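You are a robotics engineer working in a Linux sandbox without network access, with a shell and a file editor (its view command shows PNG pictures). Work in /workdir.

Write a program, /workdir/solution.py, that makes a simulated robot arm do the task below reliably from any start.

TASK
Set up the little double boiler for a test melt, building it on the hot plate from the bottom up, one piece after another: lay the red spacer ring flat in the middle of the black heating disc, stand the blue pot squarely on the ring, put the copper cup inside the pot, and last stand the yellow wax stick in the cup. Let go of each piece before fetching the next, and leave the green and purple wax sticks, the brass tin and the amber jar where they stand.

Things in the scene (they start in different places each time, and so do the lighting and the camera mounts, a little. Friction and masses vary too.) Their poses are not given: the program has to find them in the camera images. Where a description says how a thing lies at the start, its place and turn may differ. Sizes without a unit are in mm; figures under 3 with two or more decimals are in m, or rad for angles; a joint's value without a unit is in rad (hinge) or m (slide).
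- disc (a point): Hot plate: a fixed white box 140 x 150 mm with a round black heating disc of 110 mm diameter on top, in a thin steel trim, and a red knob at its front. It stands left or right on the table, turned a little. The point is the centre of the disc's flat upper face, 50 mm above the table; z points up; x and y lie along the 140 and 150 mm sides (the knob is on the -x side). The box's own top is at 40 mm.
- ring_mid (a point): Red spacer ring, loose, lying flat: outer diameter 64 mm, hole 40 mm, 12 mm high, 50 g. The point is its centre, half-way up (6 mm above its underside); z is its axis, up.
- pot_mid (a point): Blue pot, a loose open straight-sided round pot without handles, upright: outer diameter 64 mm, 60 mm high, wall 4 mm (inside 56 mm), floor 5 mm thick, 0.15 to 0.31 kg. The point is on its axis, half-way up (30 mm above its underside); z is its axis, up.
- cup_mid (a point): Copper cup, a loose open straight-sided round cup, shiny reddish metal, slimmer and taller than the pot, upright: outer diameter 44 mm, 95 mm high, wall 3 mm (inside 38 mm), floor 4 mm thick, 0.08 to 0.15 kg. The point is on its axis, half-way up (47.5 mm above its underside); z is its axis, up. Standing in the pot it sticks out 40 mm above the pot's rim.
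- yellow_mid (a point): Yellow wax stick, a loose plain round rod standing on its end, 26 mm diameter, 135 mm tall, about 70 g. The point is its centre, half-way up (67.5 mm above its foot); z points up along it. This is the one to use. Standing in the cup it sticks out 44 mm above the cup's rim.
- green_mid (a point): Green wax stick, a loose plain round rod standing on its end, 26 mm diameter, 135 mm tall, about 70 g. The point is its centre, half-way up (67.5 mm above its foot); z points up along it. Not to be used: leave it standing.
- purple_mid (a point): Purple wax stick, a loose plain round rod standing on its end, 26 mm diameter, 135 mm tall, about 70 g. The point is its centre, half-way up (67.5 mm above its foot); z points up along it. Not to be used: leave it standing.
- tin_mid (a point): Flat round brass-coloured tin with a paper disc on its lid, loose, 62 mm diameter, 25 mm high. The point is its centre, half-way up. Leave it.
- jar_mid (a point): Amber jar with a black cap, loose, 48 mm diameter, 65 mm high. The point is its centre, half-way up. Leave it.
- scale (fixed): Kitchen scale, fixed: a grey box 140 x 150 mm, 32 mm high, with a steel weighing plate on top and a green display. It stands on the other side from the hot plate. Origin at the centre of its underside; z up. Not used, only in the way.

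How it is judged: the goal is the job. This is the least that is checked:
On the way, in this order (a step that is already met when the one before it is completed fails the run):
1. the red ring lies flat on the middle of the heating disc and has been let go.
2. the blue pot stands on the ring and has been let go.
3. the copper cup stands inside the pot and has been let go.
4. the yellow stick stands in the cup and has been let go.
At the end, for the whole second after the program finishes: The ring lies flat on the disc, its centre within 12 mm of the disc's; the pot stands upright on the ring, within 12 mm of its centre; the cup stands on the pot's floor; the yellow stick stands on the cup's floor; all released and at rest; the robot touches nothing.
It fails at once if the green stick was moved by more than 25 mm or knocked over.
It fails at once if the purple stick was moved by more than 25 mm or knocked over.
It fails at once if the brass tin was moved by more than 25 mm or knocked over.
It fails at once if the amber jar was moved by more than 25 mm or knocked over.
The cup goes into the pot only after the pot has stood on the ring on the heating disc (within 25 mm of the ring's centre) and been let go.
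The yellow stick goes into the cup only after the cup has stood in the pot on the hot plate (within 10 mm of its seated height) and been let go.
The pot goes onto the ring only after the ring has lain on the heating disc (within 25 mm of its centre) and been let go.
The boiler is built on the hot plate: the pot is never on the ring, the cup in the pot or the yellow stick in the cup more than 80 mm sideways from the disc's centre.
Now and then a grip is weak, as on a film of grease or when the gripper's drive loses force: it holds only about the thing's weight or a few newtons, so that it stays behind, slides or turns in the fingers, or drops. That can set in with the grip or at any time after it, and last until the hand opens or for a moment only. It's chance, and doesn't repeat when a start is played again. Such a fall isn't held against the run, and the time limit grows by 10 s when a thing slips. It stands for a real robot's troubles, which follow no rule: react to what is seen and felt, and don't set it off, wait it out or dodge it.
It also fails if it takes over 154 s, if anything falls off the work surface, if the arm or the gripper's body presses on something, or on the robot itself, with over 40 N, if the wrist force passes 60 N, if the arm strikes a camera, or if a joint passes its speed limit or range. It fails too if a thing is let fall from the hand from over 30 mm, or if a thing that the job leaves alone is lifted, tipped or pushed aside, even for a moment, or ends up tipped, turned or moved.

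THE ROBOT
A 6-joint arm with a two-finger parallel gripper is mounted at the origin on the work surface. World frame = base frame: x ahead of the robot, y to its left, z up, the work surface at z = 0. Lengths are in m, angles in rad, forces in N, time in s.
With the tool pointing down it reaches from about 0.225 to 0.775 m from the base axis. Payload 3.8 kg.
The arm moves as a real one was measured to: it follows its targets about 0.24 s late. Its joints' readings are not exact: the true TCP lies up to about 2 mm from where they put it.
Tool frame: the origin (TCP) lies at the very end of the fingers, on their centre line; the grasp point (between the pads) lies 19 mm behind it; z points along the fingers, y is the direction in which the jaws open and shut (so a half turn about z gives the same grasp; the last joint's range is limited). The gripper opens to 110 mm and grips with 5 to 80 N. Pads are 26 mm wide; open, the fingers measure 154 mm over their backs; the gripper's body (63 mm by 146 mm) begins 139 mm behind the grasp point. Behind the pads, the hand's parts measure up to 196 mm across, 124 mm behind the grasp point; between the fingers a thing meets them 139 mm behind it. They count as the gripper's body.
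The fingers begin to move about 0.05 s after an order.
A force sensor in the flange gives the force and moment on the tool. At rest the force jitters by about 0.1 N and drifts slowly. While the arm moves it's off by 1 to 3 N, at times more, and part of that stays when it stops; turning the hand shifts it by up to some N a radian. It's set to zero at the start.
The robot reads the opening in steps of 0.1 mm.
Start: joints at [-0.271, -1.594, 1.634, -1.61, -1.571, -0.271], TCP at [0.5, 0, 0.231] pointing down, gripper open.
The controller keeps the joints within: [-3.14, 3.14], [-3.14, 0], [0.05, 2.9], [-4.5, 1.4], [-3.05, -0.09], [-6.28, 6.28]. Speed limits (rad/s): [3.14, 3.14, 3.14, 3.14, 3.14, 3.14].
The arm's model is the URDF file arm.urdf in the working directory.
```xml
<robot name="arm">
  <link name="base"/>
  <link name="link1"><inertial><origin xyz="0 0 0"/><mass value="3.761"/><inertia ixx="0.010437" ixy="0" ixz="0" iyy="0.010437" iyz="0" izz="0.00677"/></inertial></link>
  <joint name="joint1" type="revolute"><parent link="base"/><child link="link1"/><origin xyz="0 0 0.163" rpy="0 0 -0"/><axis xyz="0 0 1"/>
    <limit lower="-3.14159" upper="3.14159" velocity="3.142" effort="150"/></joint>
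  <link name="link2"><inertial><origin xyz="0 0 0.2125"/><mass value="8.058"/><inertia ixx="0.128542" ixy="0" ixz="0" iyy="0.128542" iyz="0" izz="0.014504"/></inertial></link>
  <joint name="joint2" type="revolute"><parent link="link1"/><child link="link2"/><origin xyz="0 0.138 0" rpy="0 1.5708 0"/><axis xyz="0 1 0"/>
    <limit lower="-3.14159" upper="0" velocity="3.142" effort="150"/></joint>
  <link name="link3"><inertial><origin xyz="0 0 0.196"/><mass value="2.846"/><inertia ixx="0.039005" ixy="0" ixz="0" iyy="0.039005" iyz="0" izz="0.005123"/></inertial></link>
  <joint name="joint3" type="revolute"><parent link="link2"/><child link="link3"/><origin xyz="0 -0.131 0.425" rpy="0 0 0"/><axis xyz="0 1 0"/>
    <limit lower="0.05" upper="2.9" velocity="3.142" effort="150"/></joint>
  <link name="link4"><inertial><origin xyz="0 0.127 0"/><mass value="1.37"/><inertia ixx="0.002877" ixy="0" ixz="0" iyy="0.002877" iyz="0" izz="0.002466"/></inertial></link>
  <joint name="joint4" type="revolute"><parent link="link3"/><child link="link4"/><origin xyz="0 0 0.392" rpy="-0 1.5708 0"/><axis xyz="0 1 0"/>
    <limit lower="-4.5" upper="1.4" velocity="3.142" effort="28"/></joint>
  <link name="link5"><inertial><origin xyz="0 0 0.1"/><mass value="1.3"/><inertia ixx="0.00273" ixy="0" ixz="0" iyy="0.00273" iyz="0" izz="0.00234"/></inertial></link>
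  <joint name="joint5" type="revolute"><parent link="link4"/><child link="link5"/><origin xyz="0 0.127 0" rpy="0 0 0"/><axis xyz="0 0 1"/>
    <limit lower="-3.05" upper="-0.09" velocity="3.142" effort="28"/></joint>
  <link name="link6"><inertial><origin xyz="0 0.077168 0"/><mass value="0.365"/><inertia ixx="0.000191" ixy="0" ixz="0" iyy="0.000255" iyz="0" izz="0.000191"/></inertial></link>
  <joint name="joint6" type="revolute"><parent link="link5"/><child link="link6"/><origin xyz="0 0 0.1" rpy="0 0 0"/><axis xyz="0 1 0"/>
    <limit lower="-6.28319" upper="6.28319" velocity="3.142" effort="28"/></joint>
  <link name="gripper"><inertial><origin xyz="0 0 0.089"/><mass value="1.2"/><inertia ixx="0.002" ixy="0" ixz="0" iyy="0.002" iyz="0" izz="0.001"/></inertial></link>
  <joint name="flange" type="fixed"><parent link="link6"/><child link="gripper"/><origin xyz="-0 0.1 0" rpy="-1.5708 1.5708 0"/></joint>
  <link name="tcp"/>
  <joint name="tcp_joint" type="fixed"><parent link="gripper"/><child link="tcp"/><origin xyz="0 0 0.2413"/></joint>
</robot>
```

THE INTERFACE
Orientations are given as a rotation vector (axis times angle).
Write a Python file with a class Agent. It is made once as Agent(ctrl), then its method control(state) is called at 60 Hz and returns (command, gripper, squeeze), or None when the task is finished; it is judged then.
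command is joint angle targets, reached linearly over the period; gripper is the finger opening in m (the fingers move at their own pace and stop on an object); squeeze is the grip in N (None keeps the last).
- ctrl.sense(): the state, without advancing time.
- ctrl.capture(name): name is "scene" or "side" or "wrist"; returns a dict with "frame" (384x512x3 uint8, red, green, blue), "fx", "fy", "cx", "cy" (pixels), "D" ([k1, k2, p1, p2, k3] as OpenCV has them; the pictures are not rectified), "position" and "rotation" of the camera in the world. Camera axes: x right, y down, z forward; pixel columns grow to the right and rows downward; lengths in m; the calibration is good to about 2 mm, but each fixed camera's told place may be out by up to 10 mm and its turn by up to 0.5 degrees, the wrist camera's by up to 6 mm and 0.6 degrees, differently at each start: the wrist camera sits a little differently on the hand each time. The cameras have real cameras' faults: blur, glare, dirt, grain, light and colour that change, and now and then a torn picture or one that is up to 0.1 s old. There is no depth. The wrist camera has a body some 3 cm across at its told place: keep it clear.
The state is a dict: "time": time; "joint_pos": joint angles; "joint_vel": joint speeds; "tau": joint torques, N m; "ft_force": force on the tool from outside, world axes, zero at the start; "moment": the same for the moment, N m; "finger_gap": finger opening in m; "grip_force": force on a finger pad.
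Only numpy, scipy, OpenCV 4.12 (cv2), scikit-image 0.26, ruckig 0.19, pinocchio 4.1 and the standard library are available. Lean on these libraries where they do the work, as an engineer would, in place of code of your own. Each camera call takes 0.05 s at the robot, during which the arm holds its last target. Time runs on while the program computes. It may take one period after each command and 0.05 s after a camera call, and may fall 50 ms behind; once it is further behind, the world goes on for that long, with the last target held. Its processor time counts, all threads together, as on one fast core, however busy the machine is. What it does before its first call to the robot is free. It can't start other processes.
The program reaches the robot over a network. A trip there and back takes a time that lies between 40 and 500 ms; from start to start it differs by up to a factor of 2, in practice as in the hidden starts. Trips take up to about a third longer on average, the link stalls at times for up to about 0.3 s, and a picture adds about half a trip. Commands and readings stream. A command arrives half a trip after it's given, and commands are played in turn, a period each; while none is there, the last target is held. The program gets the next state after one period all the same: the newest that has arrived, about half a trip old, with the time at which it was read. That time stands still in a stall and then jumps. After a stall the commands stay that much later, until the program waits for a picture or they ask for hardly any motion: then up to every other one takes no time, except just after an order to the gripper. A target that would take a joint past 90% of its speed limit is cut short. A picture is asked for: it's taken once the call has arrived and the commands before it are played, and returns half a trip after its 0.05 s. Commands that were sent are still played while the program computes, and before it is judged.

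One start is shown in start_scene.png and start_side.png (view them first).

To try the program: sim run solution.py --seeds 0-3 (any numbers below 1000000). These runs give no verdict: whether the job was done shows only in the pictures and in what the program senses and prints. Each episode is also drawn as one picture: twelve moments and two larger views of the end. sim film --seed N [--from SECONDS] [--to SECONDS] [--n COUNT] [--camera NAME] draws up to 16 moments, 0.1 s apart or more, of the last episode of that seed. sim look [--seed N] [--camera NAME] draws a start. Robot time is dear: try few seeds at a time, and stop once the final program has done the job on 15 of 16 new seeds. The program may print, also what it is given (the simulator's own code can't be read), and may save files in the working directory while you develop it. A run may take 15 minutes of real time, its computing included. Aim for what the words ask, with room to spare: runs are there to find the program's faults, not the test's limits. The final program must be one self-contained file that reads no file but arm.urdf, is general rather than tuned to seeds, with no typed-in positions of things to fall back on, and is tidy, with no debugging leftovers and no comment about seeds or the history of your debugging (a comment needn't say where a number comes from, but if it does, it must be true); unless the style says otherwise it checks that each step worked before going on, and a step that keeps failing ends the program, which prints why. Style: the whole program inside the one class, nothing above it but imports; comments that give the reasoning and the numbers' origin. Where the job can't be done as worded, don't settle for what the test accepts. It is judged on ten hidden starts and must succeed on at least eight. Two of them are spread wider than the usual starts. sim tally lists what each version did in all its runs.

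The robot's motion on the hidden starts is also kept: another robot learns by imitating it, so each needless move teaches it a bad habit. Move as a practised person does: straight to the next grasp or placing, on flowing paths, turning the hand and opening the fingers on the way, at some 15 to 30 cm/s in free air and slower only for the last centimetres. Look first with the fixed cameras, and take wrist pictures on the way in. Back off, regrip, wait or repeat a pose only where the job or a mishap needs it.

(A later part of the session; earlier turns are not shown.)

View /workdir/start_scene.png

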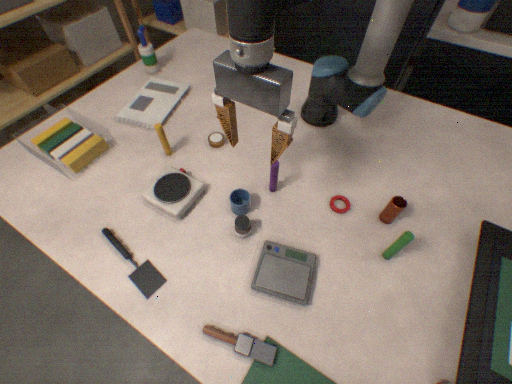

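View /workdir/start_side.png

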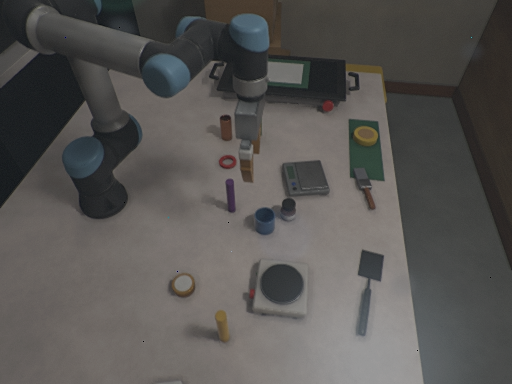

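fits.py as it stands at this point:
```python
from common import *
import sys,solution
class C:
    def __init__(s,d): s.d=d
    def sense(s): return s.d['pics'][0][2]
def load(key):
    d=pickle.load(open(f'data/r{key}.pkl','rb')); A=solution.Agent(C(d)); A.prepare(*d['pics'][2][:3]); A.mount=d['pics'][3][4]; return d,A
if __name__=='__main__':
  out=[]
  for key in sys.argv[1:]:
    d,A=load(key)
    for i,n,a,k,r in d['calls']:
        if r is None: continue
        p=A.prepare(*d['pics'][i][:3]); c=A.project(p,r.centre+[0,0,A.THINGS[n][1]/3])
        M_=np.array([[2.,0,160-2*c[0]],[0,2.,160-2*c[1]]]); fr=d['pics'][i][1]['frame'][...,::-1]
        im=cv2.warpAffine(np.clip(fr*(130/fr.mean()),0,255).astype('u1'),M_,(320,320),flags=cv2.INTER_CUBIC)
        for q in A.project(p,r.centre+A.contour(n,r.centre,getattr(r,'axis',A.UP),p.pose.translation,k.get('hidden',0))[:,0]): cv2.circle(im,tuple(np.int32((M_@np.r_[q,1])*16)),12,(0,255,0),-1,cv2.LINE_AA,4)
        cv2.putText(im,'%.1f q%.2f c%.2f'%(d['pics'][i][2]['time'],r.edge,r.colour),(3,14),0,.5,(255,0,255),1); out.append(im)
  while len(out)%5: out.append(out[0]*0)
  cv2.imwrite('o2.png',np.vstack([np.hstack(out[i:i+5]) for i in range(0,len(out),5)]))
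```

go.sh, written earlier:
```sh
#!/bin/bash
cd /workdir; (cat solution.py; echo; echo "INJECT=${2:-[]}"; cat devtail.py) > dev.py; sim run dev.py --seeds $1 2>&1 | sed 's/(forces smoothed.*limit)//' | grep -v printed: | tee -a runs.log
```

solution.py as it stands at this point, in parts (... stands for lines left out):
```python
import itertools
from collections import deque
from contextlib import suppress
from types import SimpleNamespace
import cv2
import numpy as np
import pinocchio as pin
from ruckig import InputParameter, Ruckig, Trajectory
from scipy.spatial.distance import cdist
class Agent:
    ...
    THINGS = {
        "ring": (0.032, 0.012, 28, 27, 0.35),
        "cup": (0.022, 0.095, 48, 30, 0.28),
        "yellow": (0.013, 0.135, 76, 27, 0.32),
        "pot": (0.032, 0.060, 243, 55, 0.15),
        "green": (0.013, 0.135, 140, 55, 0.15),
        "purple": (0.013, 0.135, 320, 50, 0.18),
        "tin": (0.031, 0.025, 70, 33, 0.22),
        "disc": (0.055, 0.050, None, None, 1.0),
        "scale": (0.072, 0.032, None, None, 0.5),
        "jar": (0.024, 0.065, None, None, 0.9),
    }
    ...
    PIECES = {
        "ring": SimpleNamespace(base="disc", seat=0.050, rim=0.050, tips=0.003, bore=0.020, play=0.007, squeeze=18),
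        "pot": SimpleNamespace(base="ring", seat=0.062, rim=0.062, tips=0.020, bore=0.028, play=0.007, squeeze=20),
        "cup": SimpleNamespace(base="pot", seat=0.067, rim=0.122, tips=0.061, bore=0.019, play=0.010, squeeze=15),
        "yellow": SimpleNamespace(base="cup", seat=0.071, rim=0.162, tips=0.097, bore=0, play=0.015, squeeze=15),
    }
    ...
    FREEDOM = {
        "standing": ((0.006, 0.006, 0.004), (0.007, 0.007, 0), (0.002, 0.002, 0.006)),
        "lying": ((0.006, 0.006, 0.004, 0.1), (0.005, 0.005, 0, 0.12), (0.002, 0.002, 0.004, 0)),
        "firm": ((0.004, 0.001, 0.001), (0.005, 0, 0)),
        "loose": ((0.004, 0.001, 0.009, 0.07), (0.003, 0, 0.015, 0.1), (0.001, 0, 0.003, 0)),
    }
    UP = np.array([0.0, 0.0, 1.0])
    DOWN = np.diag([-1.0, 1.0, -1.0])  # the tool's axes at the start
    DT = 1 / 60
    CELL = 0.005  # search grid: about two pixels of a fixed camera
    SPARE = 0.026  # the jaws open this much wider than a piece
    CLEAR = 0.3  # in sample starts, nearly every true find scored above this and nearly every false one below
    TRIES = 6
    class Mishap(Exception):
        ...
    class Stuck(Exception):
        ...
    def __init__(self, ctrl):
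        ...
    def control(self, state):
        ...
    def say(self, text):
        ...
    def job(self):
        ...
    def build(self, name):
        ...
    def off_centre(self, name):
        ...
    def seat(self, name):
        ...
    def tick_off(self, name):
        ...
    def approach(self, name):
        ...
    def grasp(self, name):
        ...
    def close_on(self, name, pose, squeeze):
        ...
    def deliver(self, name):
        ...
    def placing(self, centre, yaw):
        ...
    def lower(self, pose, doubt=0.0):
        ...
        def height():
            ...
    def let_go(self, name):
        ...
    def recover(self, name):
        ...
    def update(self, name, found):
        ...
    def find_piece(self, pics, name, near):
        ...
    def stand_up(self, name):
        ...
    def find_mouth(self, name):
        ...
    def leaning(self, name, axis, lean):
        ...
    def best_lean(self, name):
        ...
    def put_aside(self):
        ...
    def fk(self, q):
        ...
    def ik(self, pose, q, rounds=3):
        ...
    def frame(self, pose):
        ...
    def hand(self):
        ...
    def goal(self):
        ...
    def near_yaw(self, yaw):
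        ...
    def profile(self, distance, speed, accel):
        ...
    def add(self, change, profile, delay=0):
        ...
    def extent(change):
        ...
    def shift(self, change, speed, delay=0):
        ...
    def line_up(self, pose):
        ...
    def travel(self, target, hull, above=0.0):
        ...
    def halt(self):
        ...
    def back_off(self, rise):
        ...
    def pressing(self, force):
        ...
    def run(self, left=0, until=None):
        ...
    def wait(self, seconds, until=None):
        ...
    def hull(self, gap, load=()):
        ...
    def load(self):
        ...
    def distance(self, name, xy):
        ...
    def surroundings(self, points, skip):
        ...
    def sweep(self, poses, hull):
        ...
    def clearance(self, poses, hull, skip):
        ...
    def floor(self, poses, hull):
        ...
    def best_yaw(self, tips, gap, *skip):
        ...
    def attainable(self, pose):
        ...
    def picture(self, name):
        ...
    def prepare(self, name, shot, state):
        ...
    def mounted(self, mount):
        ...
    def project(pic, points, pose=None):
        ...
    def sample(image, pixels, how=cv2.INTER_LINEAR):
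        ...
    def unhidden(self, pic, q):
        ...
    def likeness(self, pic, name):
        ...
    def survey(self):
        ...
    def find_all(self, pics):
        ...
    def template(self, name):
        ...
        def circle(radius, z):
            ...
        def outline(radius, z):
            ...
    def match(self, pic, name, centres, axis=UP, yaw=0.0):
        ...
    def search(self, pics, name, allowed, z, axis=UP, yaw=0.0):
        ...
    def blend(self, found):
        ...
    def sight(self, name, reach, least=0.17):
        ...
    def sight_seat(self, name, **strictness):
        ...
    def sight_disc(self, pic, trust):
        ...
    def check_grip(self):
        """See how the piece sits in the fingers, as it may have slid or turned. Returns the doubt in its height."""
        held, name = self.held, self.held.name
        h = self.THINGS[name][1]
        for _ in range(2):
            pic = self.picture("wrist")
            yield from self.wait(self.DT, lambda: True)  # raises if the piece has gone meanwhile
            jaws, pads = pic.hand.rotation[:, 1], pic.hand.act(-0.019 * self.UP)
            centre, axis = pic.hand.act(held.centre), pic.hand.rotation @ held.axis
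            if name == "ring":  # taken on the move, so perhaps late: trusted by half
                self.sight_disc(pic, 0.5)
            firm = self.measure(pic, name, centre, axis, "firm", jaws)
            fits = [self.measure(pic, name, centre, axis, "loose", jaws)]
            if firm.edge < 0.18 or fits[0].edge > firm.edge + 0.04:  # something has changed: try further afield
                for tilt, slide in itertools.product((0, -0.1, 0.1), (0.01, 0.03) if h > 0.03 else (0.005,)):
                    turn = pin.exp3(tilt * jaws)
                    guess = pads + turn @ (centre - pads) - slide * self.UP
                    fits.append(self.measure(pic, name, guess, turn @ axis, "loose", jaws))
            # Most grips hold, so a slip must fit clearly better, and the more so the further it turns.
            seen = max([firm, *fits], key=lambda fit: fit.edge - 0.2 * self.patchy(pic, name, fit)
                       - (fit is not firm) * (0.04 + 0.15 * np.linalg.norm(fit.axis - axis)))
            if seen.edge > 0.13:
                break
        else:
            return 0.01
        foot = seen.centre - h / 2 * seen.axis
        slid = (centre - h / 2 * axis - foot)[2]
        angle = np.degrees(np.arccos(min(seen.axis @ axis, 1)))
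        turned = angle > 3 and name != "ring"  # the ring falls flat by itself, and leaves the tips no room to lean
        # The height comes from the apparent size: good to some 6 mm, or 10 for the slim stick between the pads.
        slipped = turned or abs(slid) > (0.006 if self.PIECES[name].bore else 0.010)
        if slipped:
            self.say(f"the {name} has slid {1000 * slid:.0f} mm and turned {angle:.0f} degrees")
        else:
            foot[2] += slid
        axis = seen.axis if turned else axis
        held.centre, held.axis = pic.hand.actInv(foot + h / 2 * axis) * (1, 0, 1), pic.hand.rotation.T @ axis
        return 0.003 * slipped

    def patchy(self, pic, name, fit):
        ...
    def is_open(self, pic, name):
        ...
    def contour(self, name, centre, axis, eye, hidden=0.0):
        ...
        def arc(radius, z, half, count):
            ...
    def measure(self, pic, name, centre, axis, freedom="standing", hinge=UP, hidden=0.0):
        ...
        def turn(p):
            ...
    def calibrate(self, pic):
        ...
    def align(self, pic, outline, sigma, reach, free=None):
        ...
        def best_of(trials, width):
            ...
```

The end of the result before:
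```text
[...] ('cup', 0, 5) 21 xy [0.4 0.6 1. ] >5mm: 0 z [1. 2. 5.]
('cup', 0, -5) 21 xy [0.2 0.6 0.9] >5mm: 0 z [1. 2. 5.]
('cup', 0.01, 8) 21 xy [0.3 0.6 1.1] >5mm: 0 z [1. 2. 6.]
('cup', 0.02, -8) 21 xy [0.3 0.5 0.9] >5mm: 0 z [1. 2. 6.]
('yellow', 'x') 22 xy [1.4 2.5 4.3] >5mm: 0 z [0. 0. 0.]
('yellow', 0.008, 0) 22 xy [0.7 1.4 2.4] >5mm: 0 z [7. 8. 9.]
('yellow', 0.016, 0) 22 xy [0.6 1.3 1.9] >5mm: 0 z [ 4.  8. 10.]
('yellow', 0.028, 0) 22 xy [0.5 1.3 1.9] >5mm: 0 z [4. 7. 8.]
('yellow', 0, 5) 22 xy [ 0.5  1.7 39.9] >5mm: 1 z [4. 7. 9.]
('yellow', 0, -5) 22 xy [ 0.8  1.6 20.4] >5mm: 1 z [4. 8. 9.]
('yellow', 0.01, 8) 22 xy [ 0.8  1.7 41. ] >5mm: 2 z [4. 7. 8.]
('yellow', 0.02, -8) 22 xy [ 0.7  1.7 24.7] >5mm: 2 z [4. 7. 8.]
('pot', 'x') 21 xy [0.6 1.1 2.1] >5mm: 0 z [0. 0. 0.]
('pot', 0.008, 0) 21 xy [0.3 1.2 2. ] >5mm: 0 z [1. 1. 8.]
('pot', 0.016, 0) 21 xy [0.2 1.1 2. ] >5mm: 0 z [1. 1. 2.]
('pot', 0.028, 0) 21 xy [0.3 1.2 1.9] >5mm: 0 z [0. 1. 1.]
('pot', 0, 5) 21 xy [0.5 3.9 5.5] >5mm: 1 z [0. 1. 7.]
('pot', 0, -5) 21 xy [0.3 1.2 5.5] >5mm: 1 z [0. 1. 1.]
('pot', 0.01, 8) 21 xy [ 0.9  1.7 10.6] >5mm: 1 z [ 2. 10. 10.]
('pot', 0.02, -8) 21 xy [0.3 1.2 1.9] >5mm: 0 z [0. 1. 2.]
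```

```bash
cd /workdir; sed -i 's/fit.edge - 0.2 \* self.patchy/fit.edge - 0.5 * self.patchy/' solution.py; python t7.py | grep -E "slid|yellow|cup"; md5sum solution.py; sim run solution.py --seeds 206 | sed 's/(forces smoothed.*limit)//'
```

```text
853334i 12.2 ['the pot has slid 33 mm and turned 3 degrees']
872908i 62.0 ['the yellow has slid 10 mm and turned 1 degrees']
875096i 32.7 ['the cup has slid 4 mm and turned 7 degrees']
875096i 41.7 ['the yellow has slid 11 mm and turned 2 degrees']
888075i 28.7 ['the yellow has slid 17 mm and turned 1 degrees']
('cup', 'x') 21 xy [0.5 1.6 2.6] >5mm: 0 z [0. 0. 0.]
('cup', 0.008, 0) 21 xy [0.3 0.6 2.2] >5mm: 0 z [1. 5. 8.]
('cup', 0.016, 0) 21 xy [0.2 0.6 1.1] >5mm: 0 z [1. 2. 5.]
('cup', 0.028, 0) 21 xy [0.3 0.5 0.8] >5mm: 0 z [1. 2. 6.]
('cup', 0, 5) 21 xy [0.4 1.8 1.9] >5mm: 0 z [1. 2. 5.]
('cup', 0, -5) 21 xy [0.2 0.6 0.9] >5mm: 0 z [1. 2. 5.]
('cup', 0.01, 8) 21 xy [0.3 0.6 1.1] >5mm: 0 z [1. 2. 6.]
('cup', 0.02, -8) 21 xy [0.3 0.5 0.9] >5mm: 0 z [1. 2. 6.]
('yellow', 'x') 22 xy [1.4 2.5 4.3] >5mm: 0 z [0. 0. 0.]
('yellow', 0.008, 0) 22 xy [0.7 1.4 2.4] >5mm: 0 z [7. 8. 9.]
('yellow', 0.016, 0) 22 xy [0.6 1.3 1.9] >5mm: 0 z [ 4.  8. 10.]
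('yellow', 0.028, 0) 22 xy [0.5 1.3 1.9] >5mm: 0 z [4. 7. 8.]
('yellow', 0, 5) 22 xy [ 0.5  1.7 39.9] >5mm: 1 z [4. 7. 9.]
('yellow', 0, -5) 22 xy [0.7 1.4 1.9] >5mm: 0 z [5. 8. 9.]
('yellow', 0.01, 8) 22 xy [ 0.8  1.7 41. ] >5mm: 2 z [4. 7. 8.]
('yellow', 0.02, -8) 22 xy [ 0.6  1.5 24.7] >5mm: 1 z [4. 7. 8.]
2bac0133018ce86f98cfaaaaa01e320c  solution.py
seed 206: ran (35.58 s, 0.33 s of it while the program computed)
  peaks : {'wrist_N': 10.18, 'joint_speed': 0.19}
  printed:
      8.4 s: the ring is in place, 1 mm off centre
     15.0 s: the pot is in place, 1 mm off centre
     22.1 s: the cup is in place, 1 mm off centre
     30.1 s: the yellow has slid 29 mm and turned 0 degrees
     33.4 s: the yellow is in place, 1 mm off centre
     33.4 s: the boiler is built
seed 206 drawn, picture: /workdir/pics/film_77_206.png
1 run
```

```bash
cd /workdir; sim film --seed 206 --from 26.5 --to 34 --n 12 --camera wrist; cp $(ls -t pics/part* | head -1) o.png
```

View /workdir/o.png

```text
picture: /workdir/pics/part_5_206.png
```

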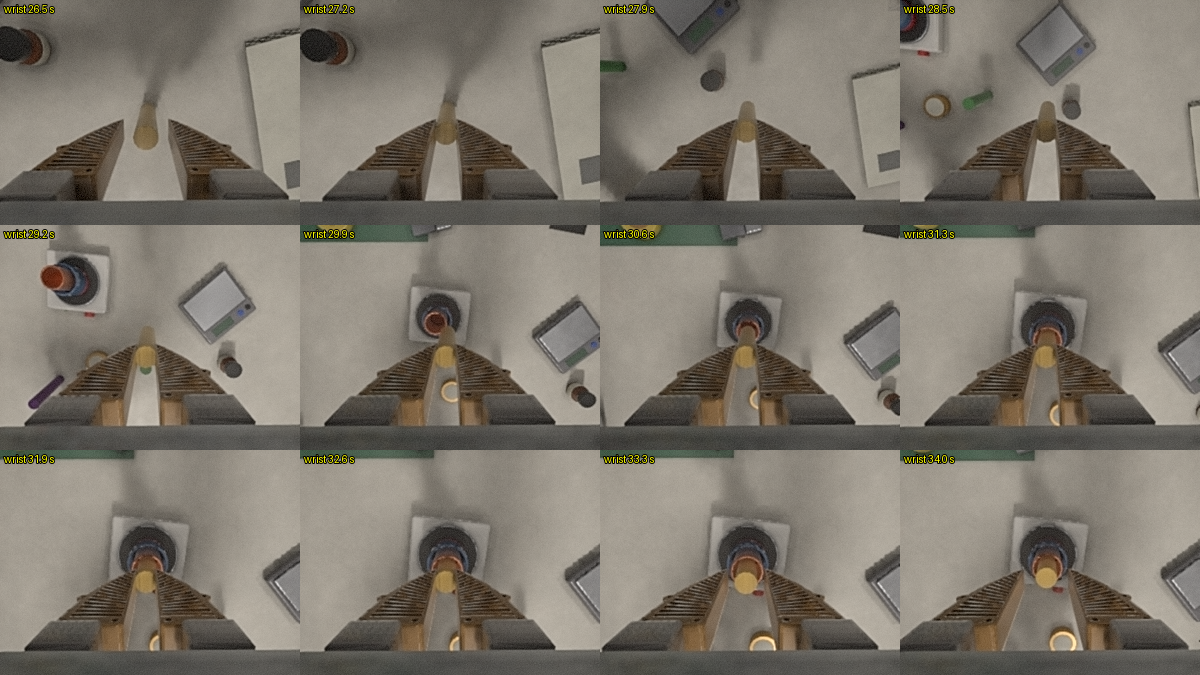

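```bash
cd /workdir; sim run solution.py --seeds 300-307 | sed 's/(forces smoothed.*limit)//' | grep -v printed: | tee final.log
```

```text
seed 300: ran (33.82 s, 0.33 s of it while the program computed)
  peaks : {'wrist_N': 10.51, 'joint_speed': 0.32}
      7.6 s: the ring is in place, 2 mm off centre
     15.1 s: the pot is in place, 1 mm off centre
     21.9 s: the cup is in place, 1 mm off centre
     31.6 s: the yellow is in place, 2 mm off centre
     31.6 s: the boiler is built
seed 301: ran (34.63 s, 0.42 s of it while the program computed)
  peaks : {'wrist_N': 11.27, 'joint_speed': 0.27}
      8.2 s: the ring is in place, 1 mm off centre
     14.8 s: the pot is in place, 1 mm off centre
     23.8 s: the cup is in place, 2 mm off centre
     32.4 s: the yellow is in place, 0 mm off centre
     32.4 s: the boiler is built
seed 302: ran (34.84 s, 0.51 s of it while the program computed)
  peaks : {'wrist_N': 12.73, 'joint_speed': 0.34}
      8.7 s: the ring is in place, 3 mm off centre
     14.9 s: the pot is in place, 1 mm off centre
     25.6 s: the cup is in place, 0 mm off centre
     32.6 s: the yellow is in place, 0 mm off centre
     32.6 s: the boiler is built
seed 303: ran (32.22 s, 0.43 s of it while the program computed)
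  peaks : {'wrist_N': 8.32, 'joint_speed': 0.35}
      6.1 s: the ring is in place, 2 mm off centre
     13.9 s: the pot is in place, 1 mm off centre
     20.2 s: the cup is in place, 0 mm off centre
     30.0 s: the yellow is in place, 0 mm off centre
     30.0 s: the boiler is built
seed 304: ran (31.14 s, 0.28 s of it while the program computed)
  peaks : {'wrist_N': 11.07, 'joint_speed': 0.32}
      8.4 s: the ring is in place, 3 mm off centre
     14.2 s: the pot is in place, 0 mm off centre
     21.4 s: the cup is in place, 0 mm off centre
     28.9 s: the yellow is in place, 0 mm off centre
     28.9 s: the boiler is built
seed 305: ran (35.42 s, 0.92 s of it while the program computed)
  peaks : {'wrist_N': 10.03, 'joint_speed': 0.32}
      6.2 s: the ring is in place, 1 mm off centre
     10.9 s: the pot slipped out of the fingers
     12.7 s: the pot is upright at [0.393 0.229 0.03 ]
     19.3 s: the pot is in place, 1 mm off centre
     25.9 s: the cup is in place, 1 mm off centre
     33.2 s: the yellow is in place, 0 mm off centre
     33.2 s: the boiler is built
seed 306: ran (34.12 s, 0.41 s of it while the program computed)
  peaks : {'wrist_N': 10.0, 'joint_speed': 0.23}
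      6.5 s: the ring is in place, 2 mm off centre
     13.8 s: the pot is in place, 0 mm off centre
     21.5 s: the cup is in place, 0 mm off centre
     31.9 s: the yellow is in place, 1 mm off centre
     31.9 s: the boiler is built
seed 307: ran (33.71 s, 0.51 s of it while the program computed)
  peaks : {'wrist_N': 9.57, 'joint_speed': 0.24}
      7.5 s: the ring is in place, 2 mm off centre
     13.9 s: the pot is in place, 1 mm off centre
     21.2 s: the cup is in place, 1 mm off centre
     31.5 s: the yellow is in place, 0 mm off centre
     31.5 s: the boiler is built
seed 300 drawn, picture: /workdir/pics/film_85_300.png
seed 301 drawn, picture: /workdir/pics/film_85_301.png
seed 302 drawn, picture: /workdir/pics/film_85_302.png
seed 303 drawn, picture: /workdir/pics/film_85_303.png
seed 304 drawn, picture: /workdir/pics/film_85_304.png
seed 305 drawn, picture: /workdir/pics/film_85_305.png
seed 306 drawn, picture: /workdir/pics/film_85_306.png
seed 307 drawn, picture: /workdir/pics/film_85_307.png
8 run
```

```bash
cd /workdir; sim run solution.py --seeds 308-315 | sed 's/(forces smoothed.*limit)//' | grep -v printed: | tee -a final.log | grep -v drawn; python - <<'E'
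import cv2,glob,numpy as np
for name,rng in (('o.png',range(300,308)),('o2.png',range(308,316))):
    T=[]
    for s in rng:
        im=cv2.imread(sorted(glob.glob(f'pics/film_*_{s}.png'))[-1])
        first,last=im[:225,:300],im[450:675,900:]; w=im[675+130:675+355,200:400]; sd=im[675+110:675+335,830:1030]
        t=np.hstack([first,last,w,sd]); t=np.clip(t*(115/t.mean()),0,255).astype('u1').copy(); cv2.putText(t,str(s),(240,20),0,.6,(0,255,255),2); T.append(t)
    cv2.imwrite(name,np.vstack([np.hstack(T[i:i+2]) for i in range(0,8,2)]))
E
md5sum solution.py; sim tally | tail -12
```

View /workdir/o.png

View /workdir/o2.png

```text
seed 308: ran (29.57 s, 0.49 s of it while the program computed)
  peaks : {'wrist_N': 18.44, 'joint_speed': 0.37}
      6.8 s: the ring is in place, 1 mm off centre
     13.4 s: the pot is in place, 0 mm off centre
     19.9 s: the cup is in place, 0 mm off centre
     27.3 s: the yellow is in place, 0 mm off centre
     27.3 s: the boiler is built
seed 309: ran (37.18 s, 0.94 s of it while the program computed)
  peaks : {'wrist_N': 11.43, 'joint_speed': 0.23}
      0.4 s: no clear view of the jar; looking again
     11.4 s: the ring is in place, 4 mm off centre
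     20.2 s: the pot is in place, 0 mm off centre
     27.0 s: the cup is in place, 0 mm off centre
     34.9 s: the yellow is in place, 2 mm off centre
     34.9 s: the boiler is built
seed 310: ran (32.32 s, 0.47 s of it while the program computed)
  peaks : {'wrist_N': 10.12, 'joint_speed': 0.41}
      9.4 s: the ring is in place, 2 mm off centre
     15.4 s: the pot is in place, 1 mm off centre
     22.9 s: the cup is in place, 0 mm off centre
     30.1 s: the yellow is in place, 1 mm off centre
     30.1 s: the boiler is built
seed 311: ran (30.76 s, 0.42 s of it while the program computed)
  peaks : {'wrist_N': 15.25, 'joint_speed': 0.22}
      6.2 s: the ring is in place, 1 mm off centre
     12.4 s: the pot is in place, 1 mm off centre
     18.9 s: the cup is in place, 1 mm off centre
     28.5 s: the yellow is in place, 1 mm off centre
     28.5 s: the boiler is built
seed 312: ran (31.55 s, 0.28 s of it while the program computed)
  peaks : {'wrist_N': 9.58, 'joint_speed': 0.38}
      6.4 s: the ring is in place, 1 mm off centre
     12.6 s: the pot is in place, 0 mm off centre
     22.2 s: the cup is in place, 0 mm off centre
     29.3 s: the yellow is in place, 2 mm off centre
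     29.3 s: the boiler is built
seed 313: ran (38.05 s, 0.62 s of it while the program computed)
  peaks : {'wrist_N': 14.52, 'joint_speed': 0.25}
      6.0 s: the ring is in place, 2 mm off centre
     12.1 s: the pot is in place, 0 mm off centre
     17.2 s: the cup slipped out of the fingers
     18.9 s: the cup is upright at [ 0.458 -0.333  0.048]
     26.7 s: the cup is in place, 0 mm off centre
     35.8 s: the yellow is in place, 0 mm off centre
     35.8 s: the boiler is built
seed 314: ran (31.84 s, 0.3 s of it while the program computed)
  peaks : {'wrist_N': 10.62, 'joint_speed': 0.34}
      6.9 s: the ring is in place, 1 mm off centre
     13.2 s: the pot is in place, 0 mm off centre
     22.4 s: the cup is in place, 0 mm off centre
     29.6 s: the yellow is in place, 0 mm off centre
     29.6 s: the boiler is built
seed 315: ran (34.13 s, 0.45 s of it while the program computed)
  peaks : {'wrist_N': 8.58, 'joint_speed': 0.3}
      6.8 s: the ring is in place, 2 mm off centre
     15.1 s: the pot is in place, 1 mm off centre
     22.1 s: the cup is in place, 0 mm off centre
     31.9 s: the yellow is in place, 0 mm off centre
     31.9 s: the boiler is built
8 run
2bac0133018ce86f98cfaaaaa01e320c  solution.py
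version 4, dev.py: 2 runs, on seeds 5-6; peak wrist force 8 N, highest fall 111 mm, largest shift of a thing to be left alone 0 mm
version 5, dev.py: 3 runs, on seeds 6-8; peak wrist force 40 N, highest fall 93 mm, largest shift of a thing to be left alone 0 mm
version 6, dev.py: 8 runs, on seeds 9-16; peak wrist force 15 N, highest fall 0 mm, largest shift of a thing to be left alone 0 mm
version 7, cap.py: 28 runs, on seeds 100-127; peak wrist force 0 N, highest fall 0 mm, largest shift of a thing to be left alone 0 mm
version 8, dev.py: 2 runs, on seeds 17-18; peak wrist force 62 N, highest fall 31 mm, largest shift of a thing to be left alone 0 mm
version 9, dev.py: 1 runs, on seeds 19; peak wrist force 29 N, highest fall 20 mm, largest shift of a thing to be left alone 0 mm
version 10, dev.py: 1 runs, on seeds 17; peak wrist force 32 N, highest fall 43 mm, largest shift of a thing to be left alone 0 mm
version 11, dev.py: 2 runs, on seeds 5-6; peak wrist force 31 N, highest fall 102 mm, largest shift of a thing to be left alone 0 mm
version 12, dev.py: 1 runs, on seeds 5; peak wrist force 9 N, highest fall 102 mm, largest shift of a thing to be left alone 3 mm
version 13, solution.py: 8 runs, on seeds 200-207; peak wrist force 17 N, highest fall 1 mm, largest shift of a thing to be left alone 0 mm
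version 14, dev.py: 3 runs, on seeds 205-207; peak wrist force 16 N, highest fall 0 mm, largest shift of a thing to be left alone 0 mm
version 15, solution.py as it stands: 17 runs, on seeds 206,300-315; peak wrist force 18 N, highest fall 0 mm, largest shift of a thing to be left alone 0 mm
```

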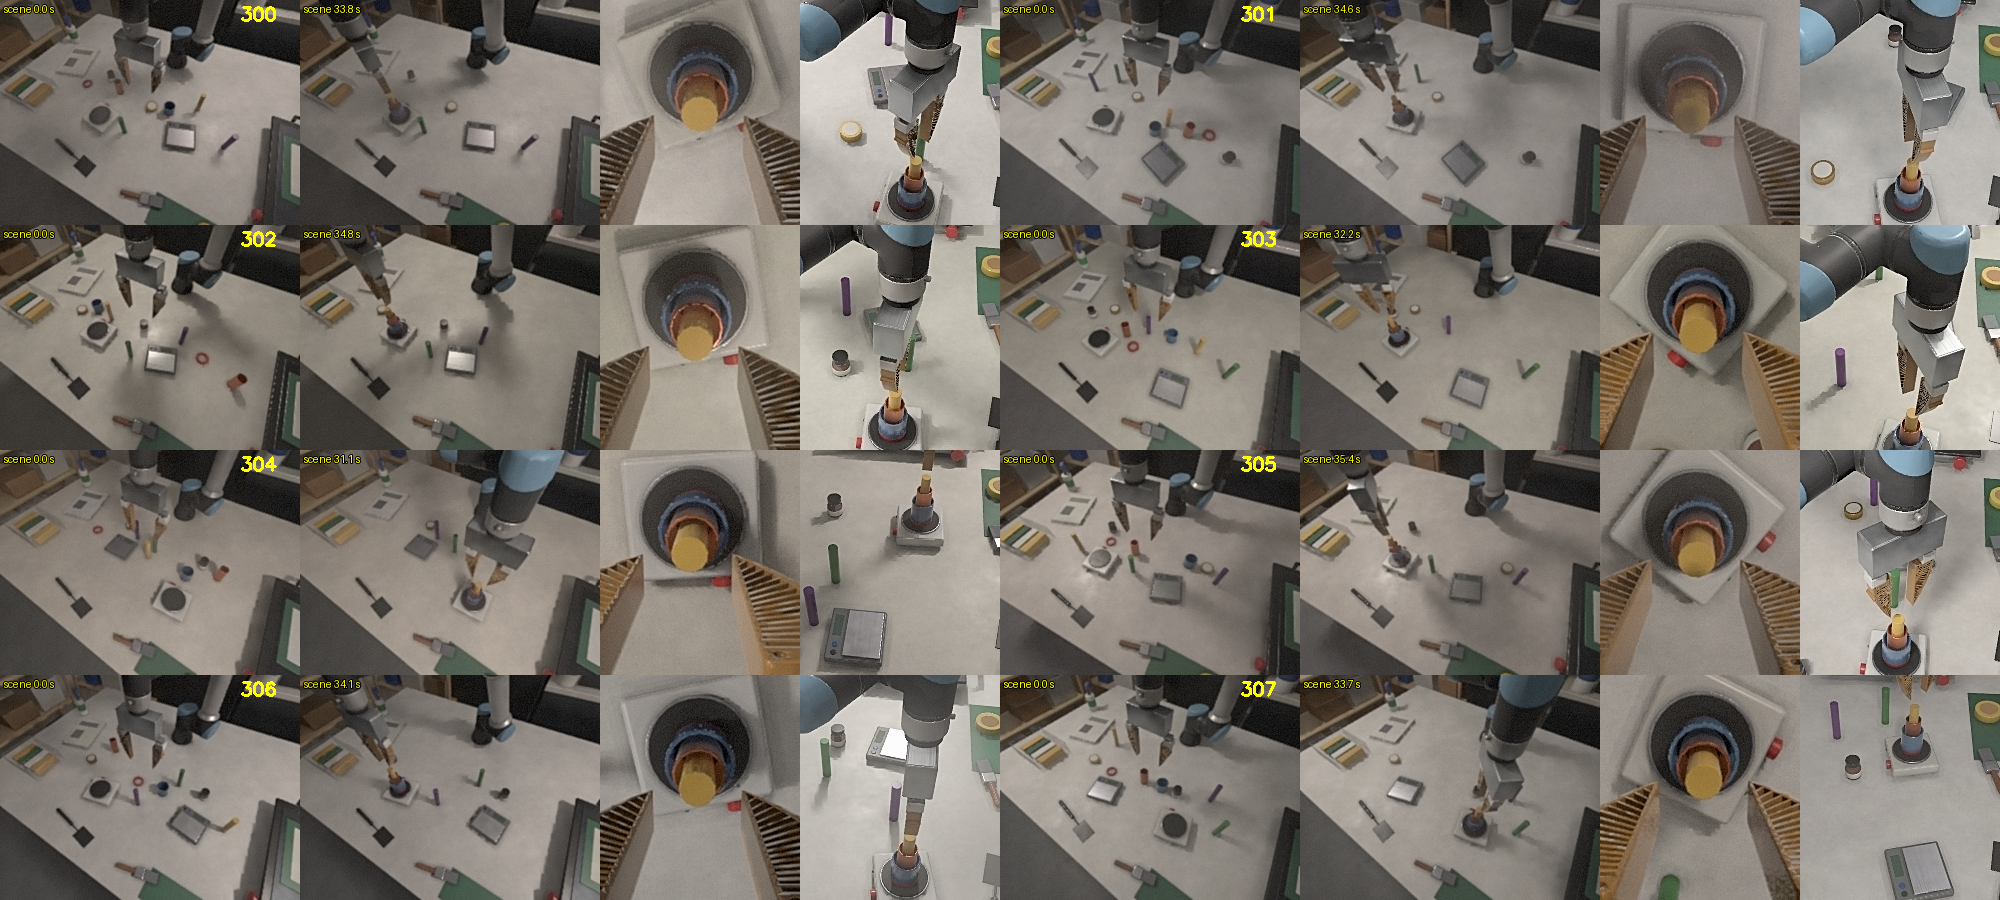

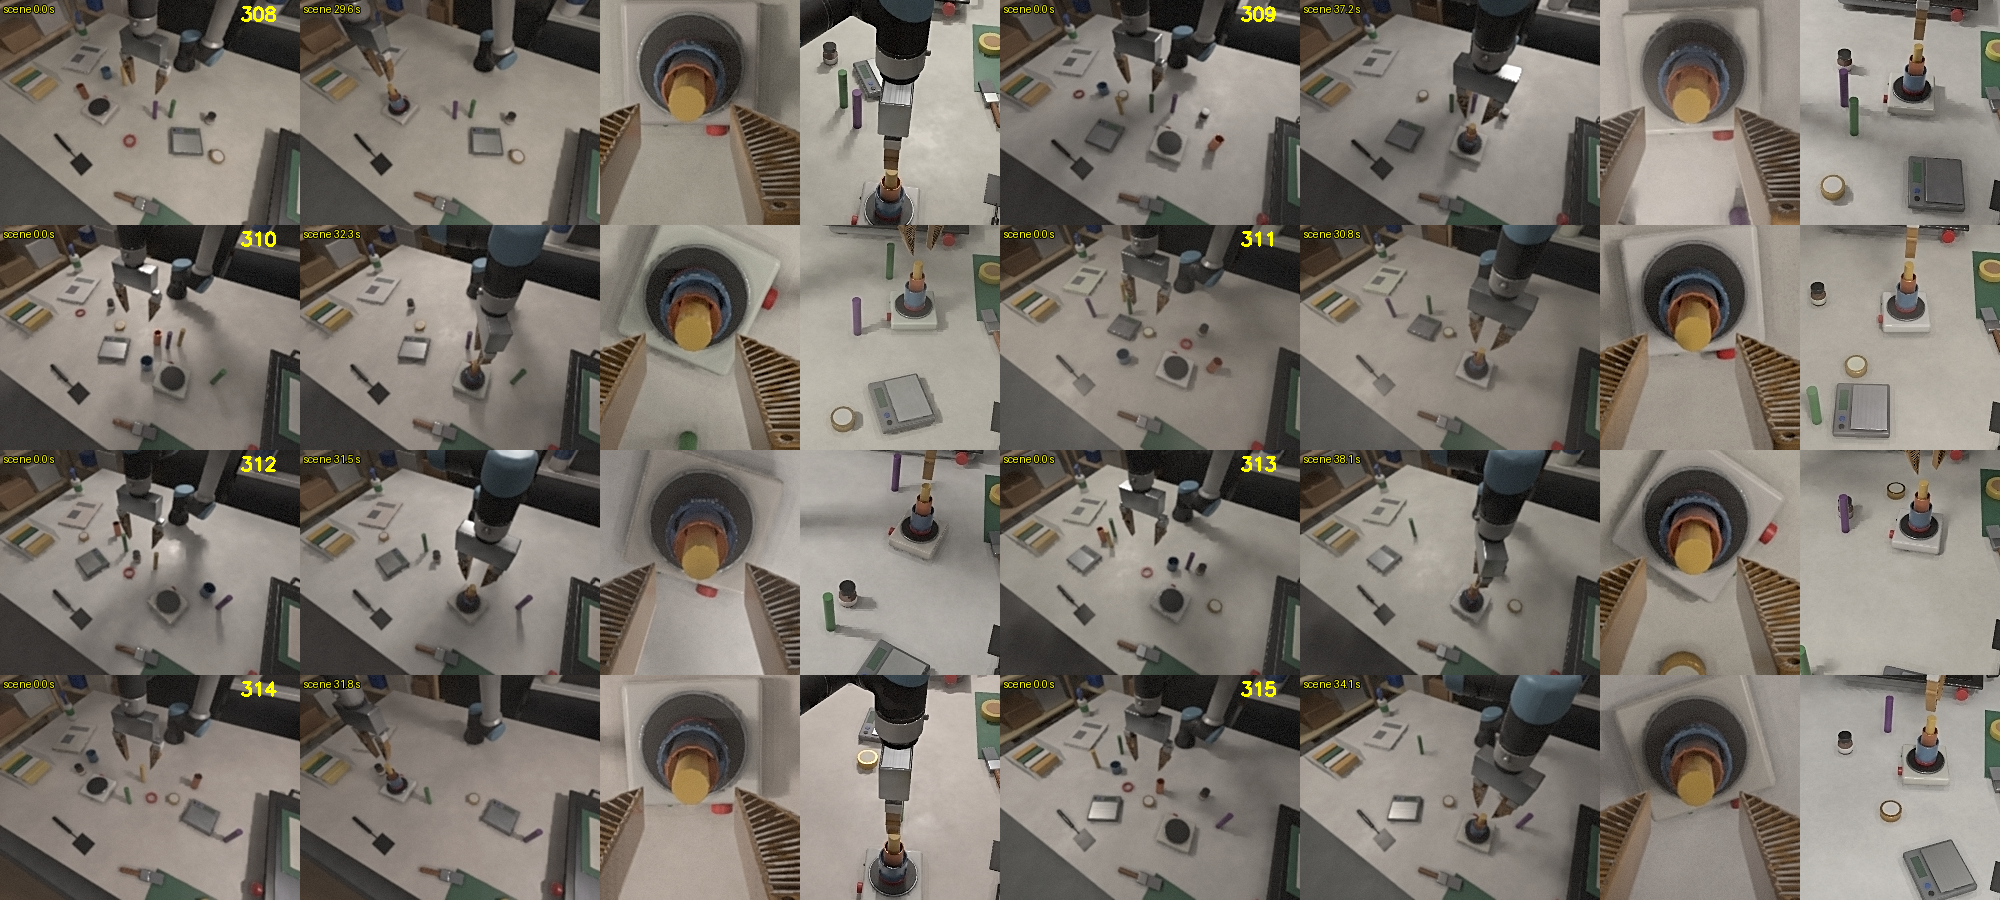

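```bash
cd /workdir; cat > t13.py <<'E'
from fits import *
for key in ('868396i','862759i','853334i','895763i'):
    d,A=load(key)
    for i,n,a,k,r in d['calls']:
        if n!='disc' and abs(r.axis[2])<.1:
            p=A.prepare(*d['pics'][i][:3]); A.picture=lambda _:p; c=np.r_[r.centre[:2],A.THINGS[n][0]]
            A.at[n]=c+(.006,-.005,0); A.axis[n]=pin.exp3(.08*A.UP)@r.axis; w=len(list(A.sight(n,.03)))
            print(key,n,'waits',w,'xy %.1f mm'%(1e3*np.linalg.norm(A.at[n]-c)),'axis %.1f deg'%np.degrees(np.arccos(min(1,A.axis[n]@r.axis))))
E
python t13.py; grep -n -i -E "seed|debug|print\(|open\(" solution.py; mkdir -p dev; mv t[0-9]*.py cap.* common.py dev.py devtail.py ends.py fits.py go.sh mont.py plot.py v1.py vis.py m_*.png o*.png *.log data dev/; rm -rf __pycache__; ls; md5sum solution.py
```

```text
868396i pot waits 0 xy 0.1 mm axis 0.2 deg
868396i pot waits 0 xy 0.1 mm axis 0.4 deg
868396i yellow waits 0 xy 0.2 mm axis 0.2 deg
862759i cup waits 0 xy 2.1 mm axis 0.0 deg
862759i cup waits 0 xy 1.7 mm axis 0.1 deg
862759i yellow waits 0 xy 2.3 mm axis 0.1 deg
853334i cup waits 0 xy 1.7 mm axis 0.0 deg
853334i cup waits 0 xy 0.6 mm axis 0.0 deg
853334i yellow waits 0 xy 0.2 mm axis 0.1 deg
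895763i cup waits 0 xy 3.2 mm axis 0.0 deg
895763i cup waits 0 xy 1.2 mm axis 0.0 deg
895763i yellow waits 0 xy 0.8 mm axis 0.0 deg
113:        print(f"{self.state['time']:5.1f} s: {text}")
373:        if not self.is_open(pic, name):
950:    def is_open(self, pic, name):
arm.urdf
dev
pics
solution.py
start_scene.png
start_side.png
2bac0133018ce86f98cfaaaaa01e320c  solution.py
mv: cannot stat 'cap.log': No such file or directory
```

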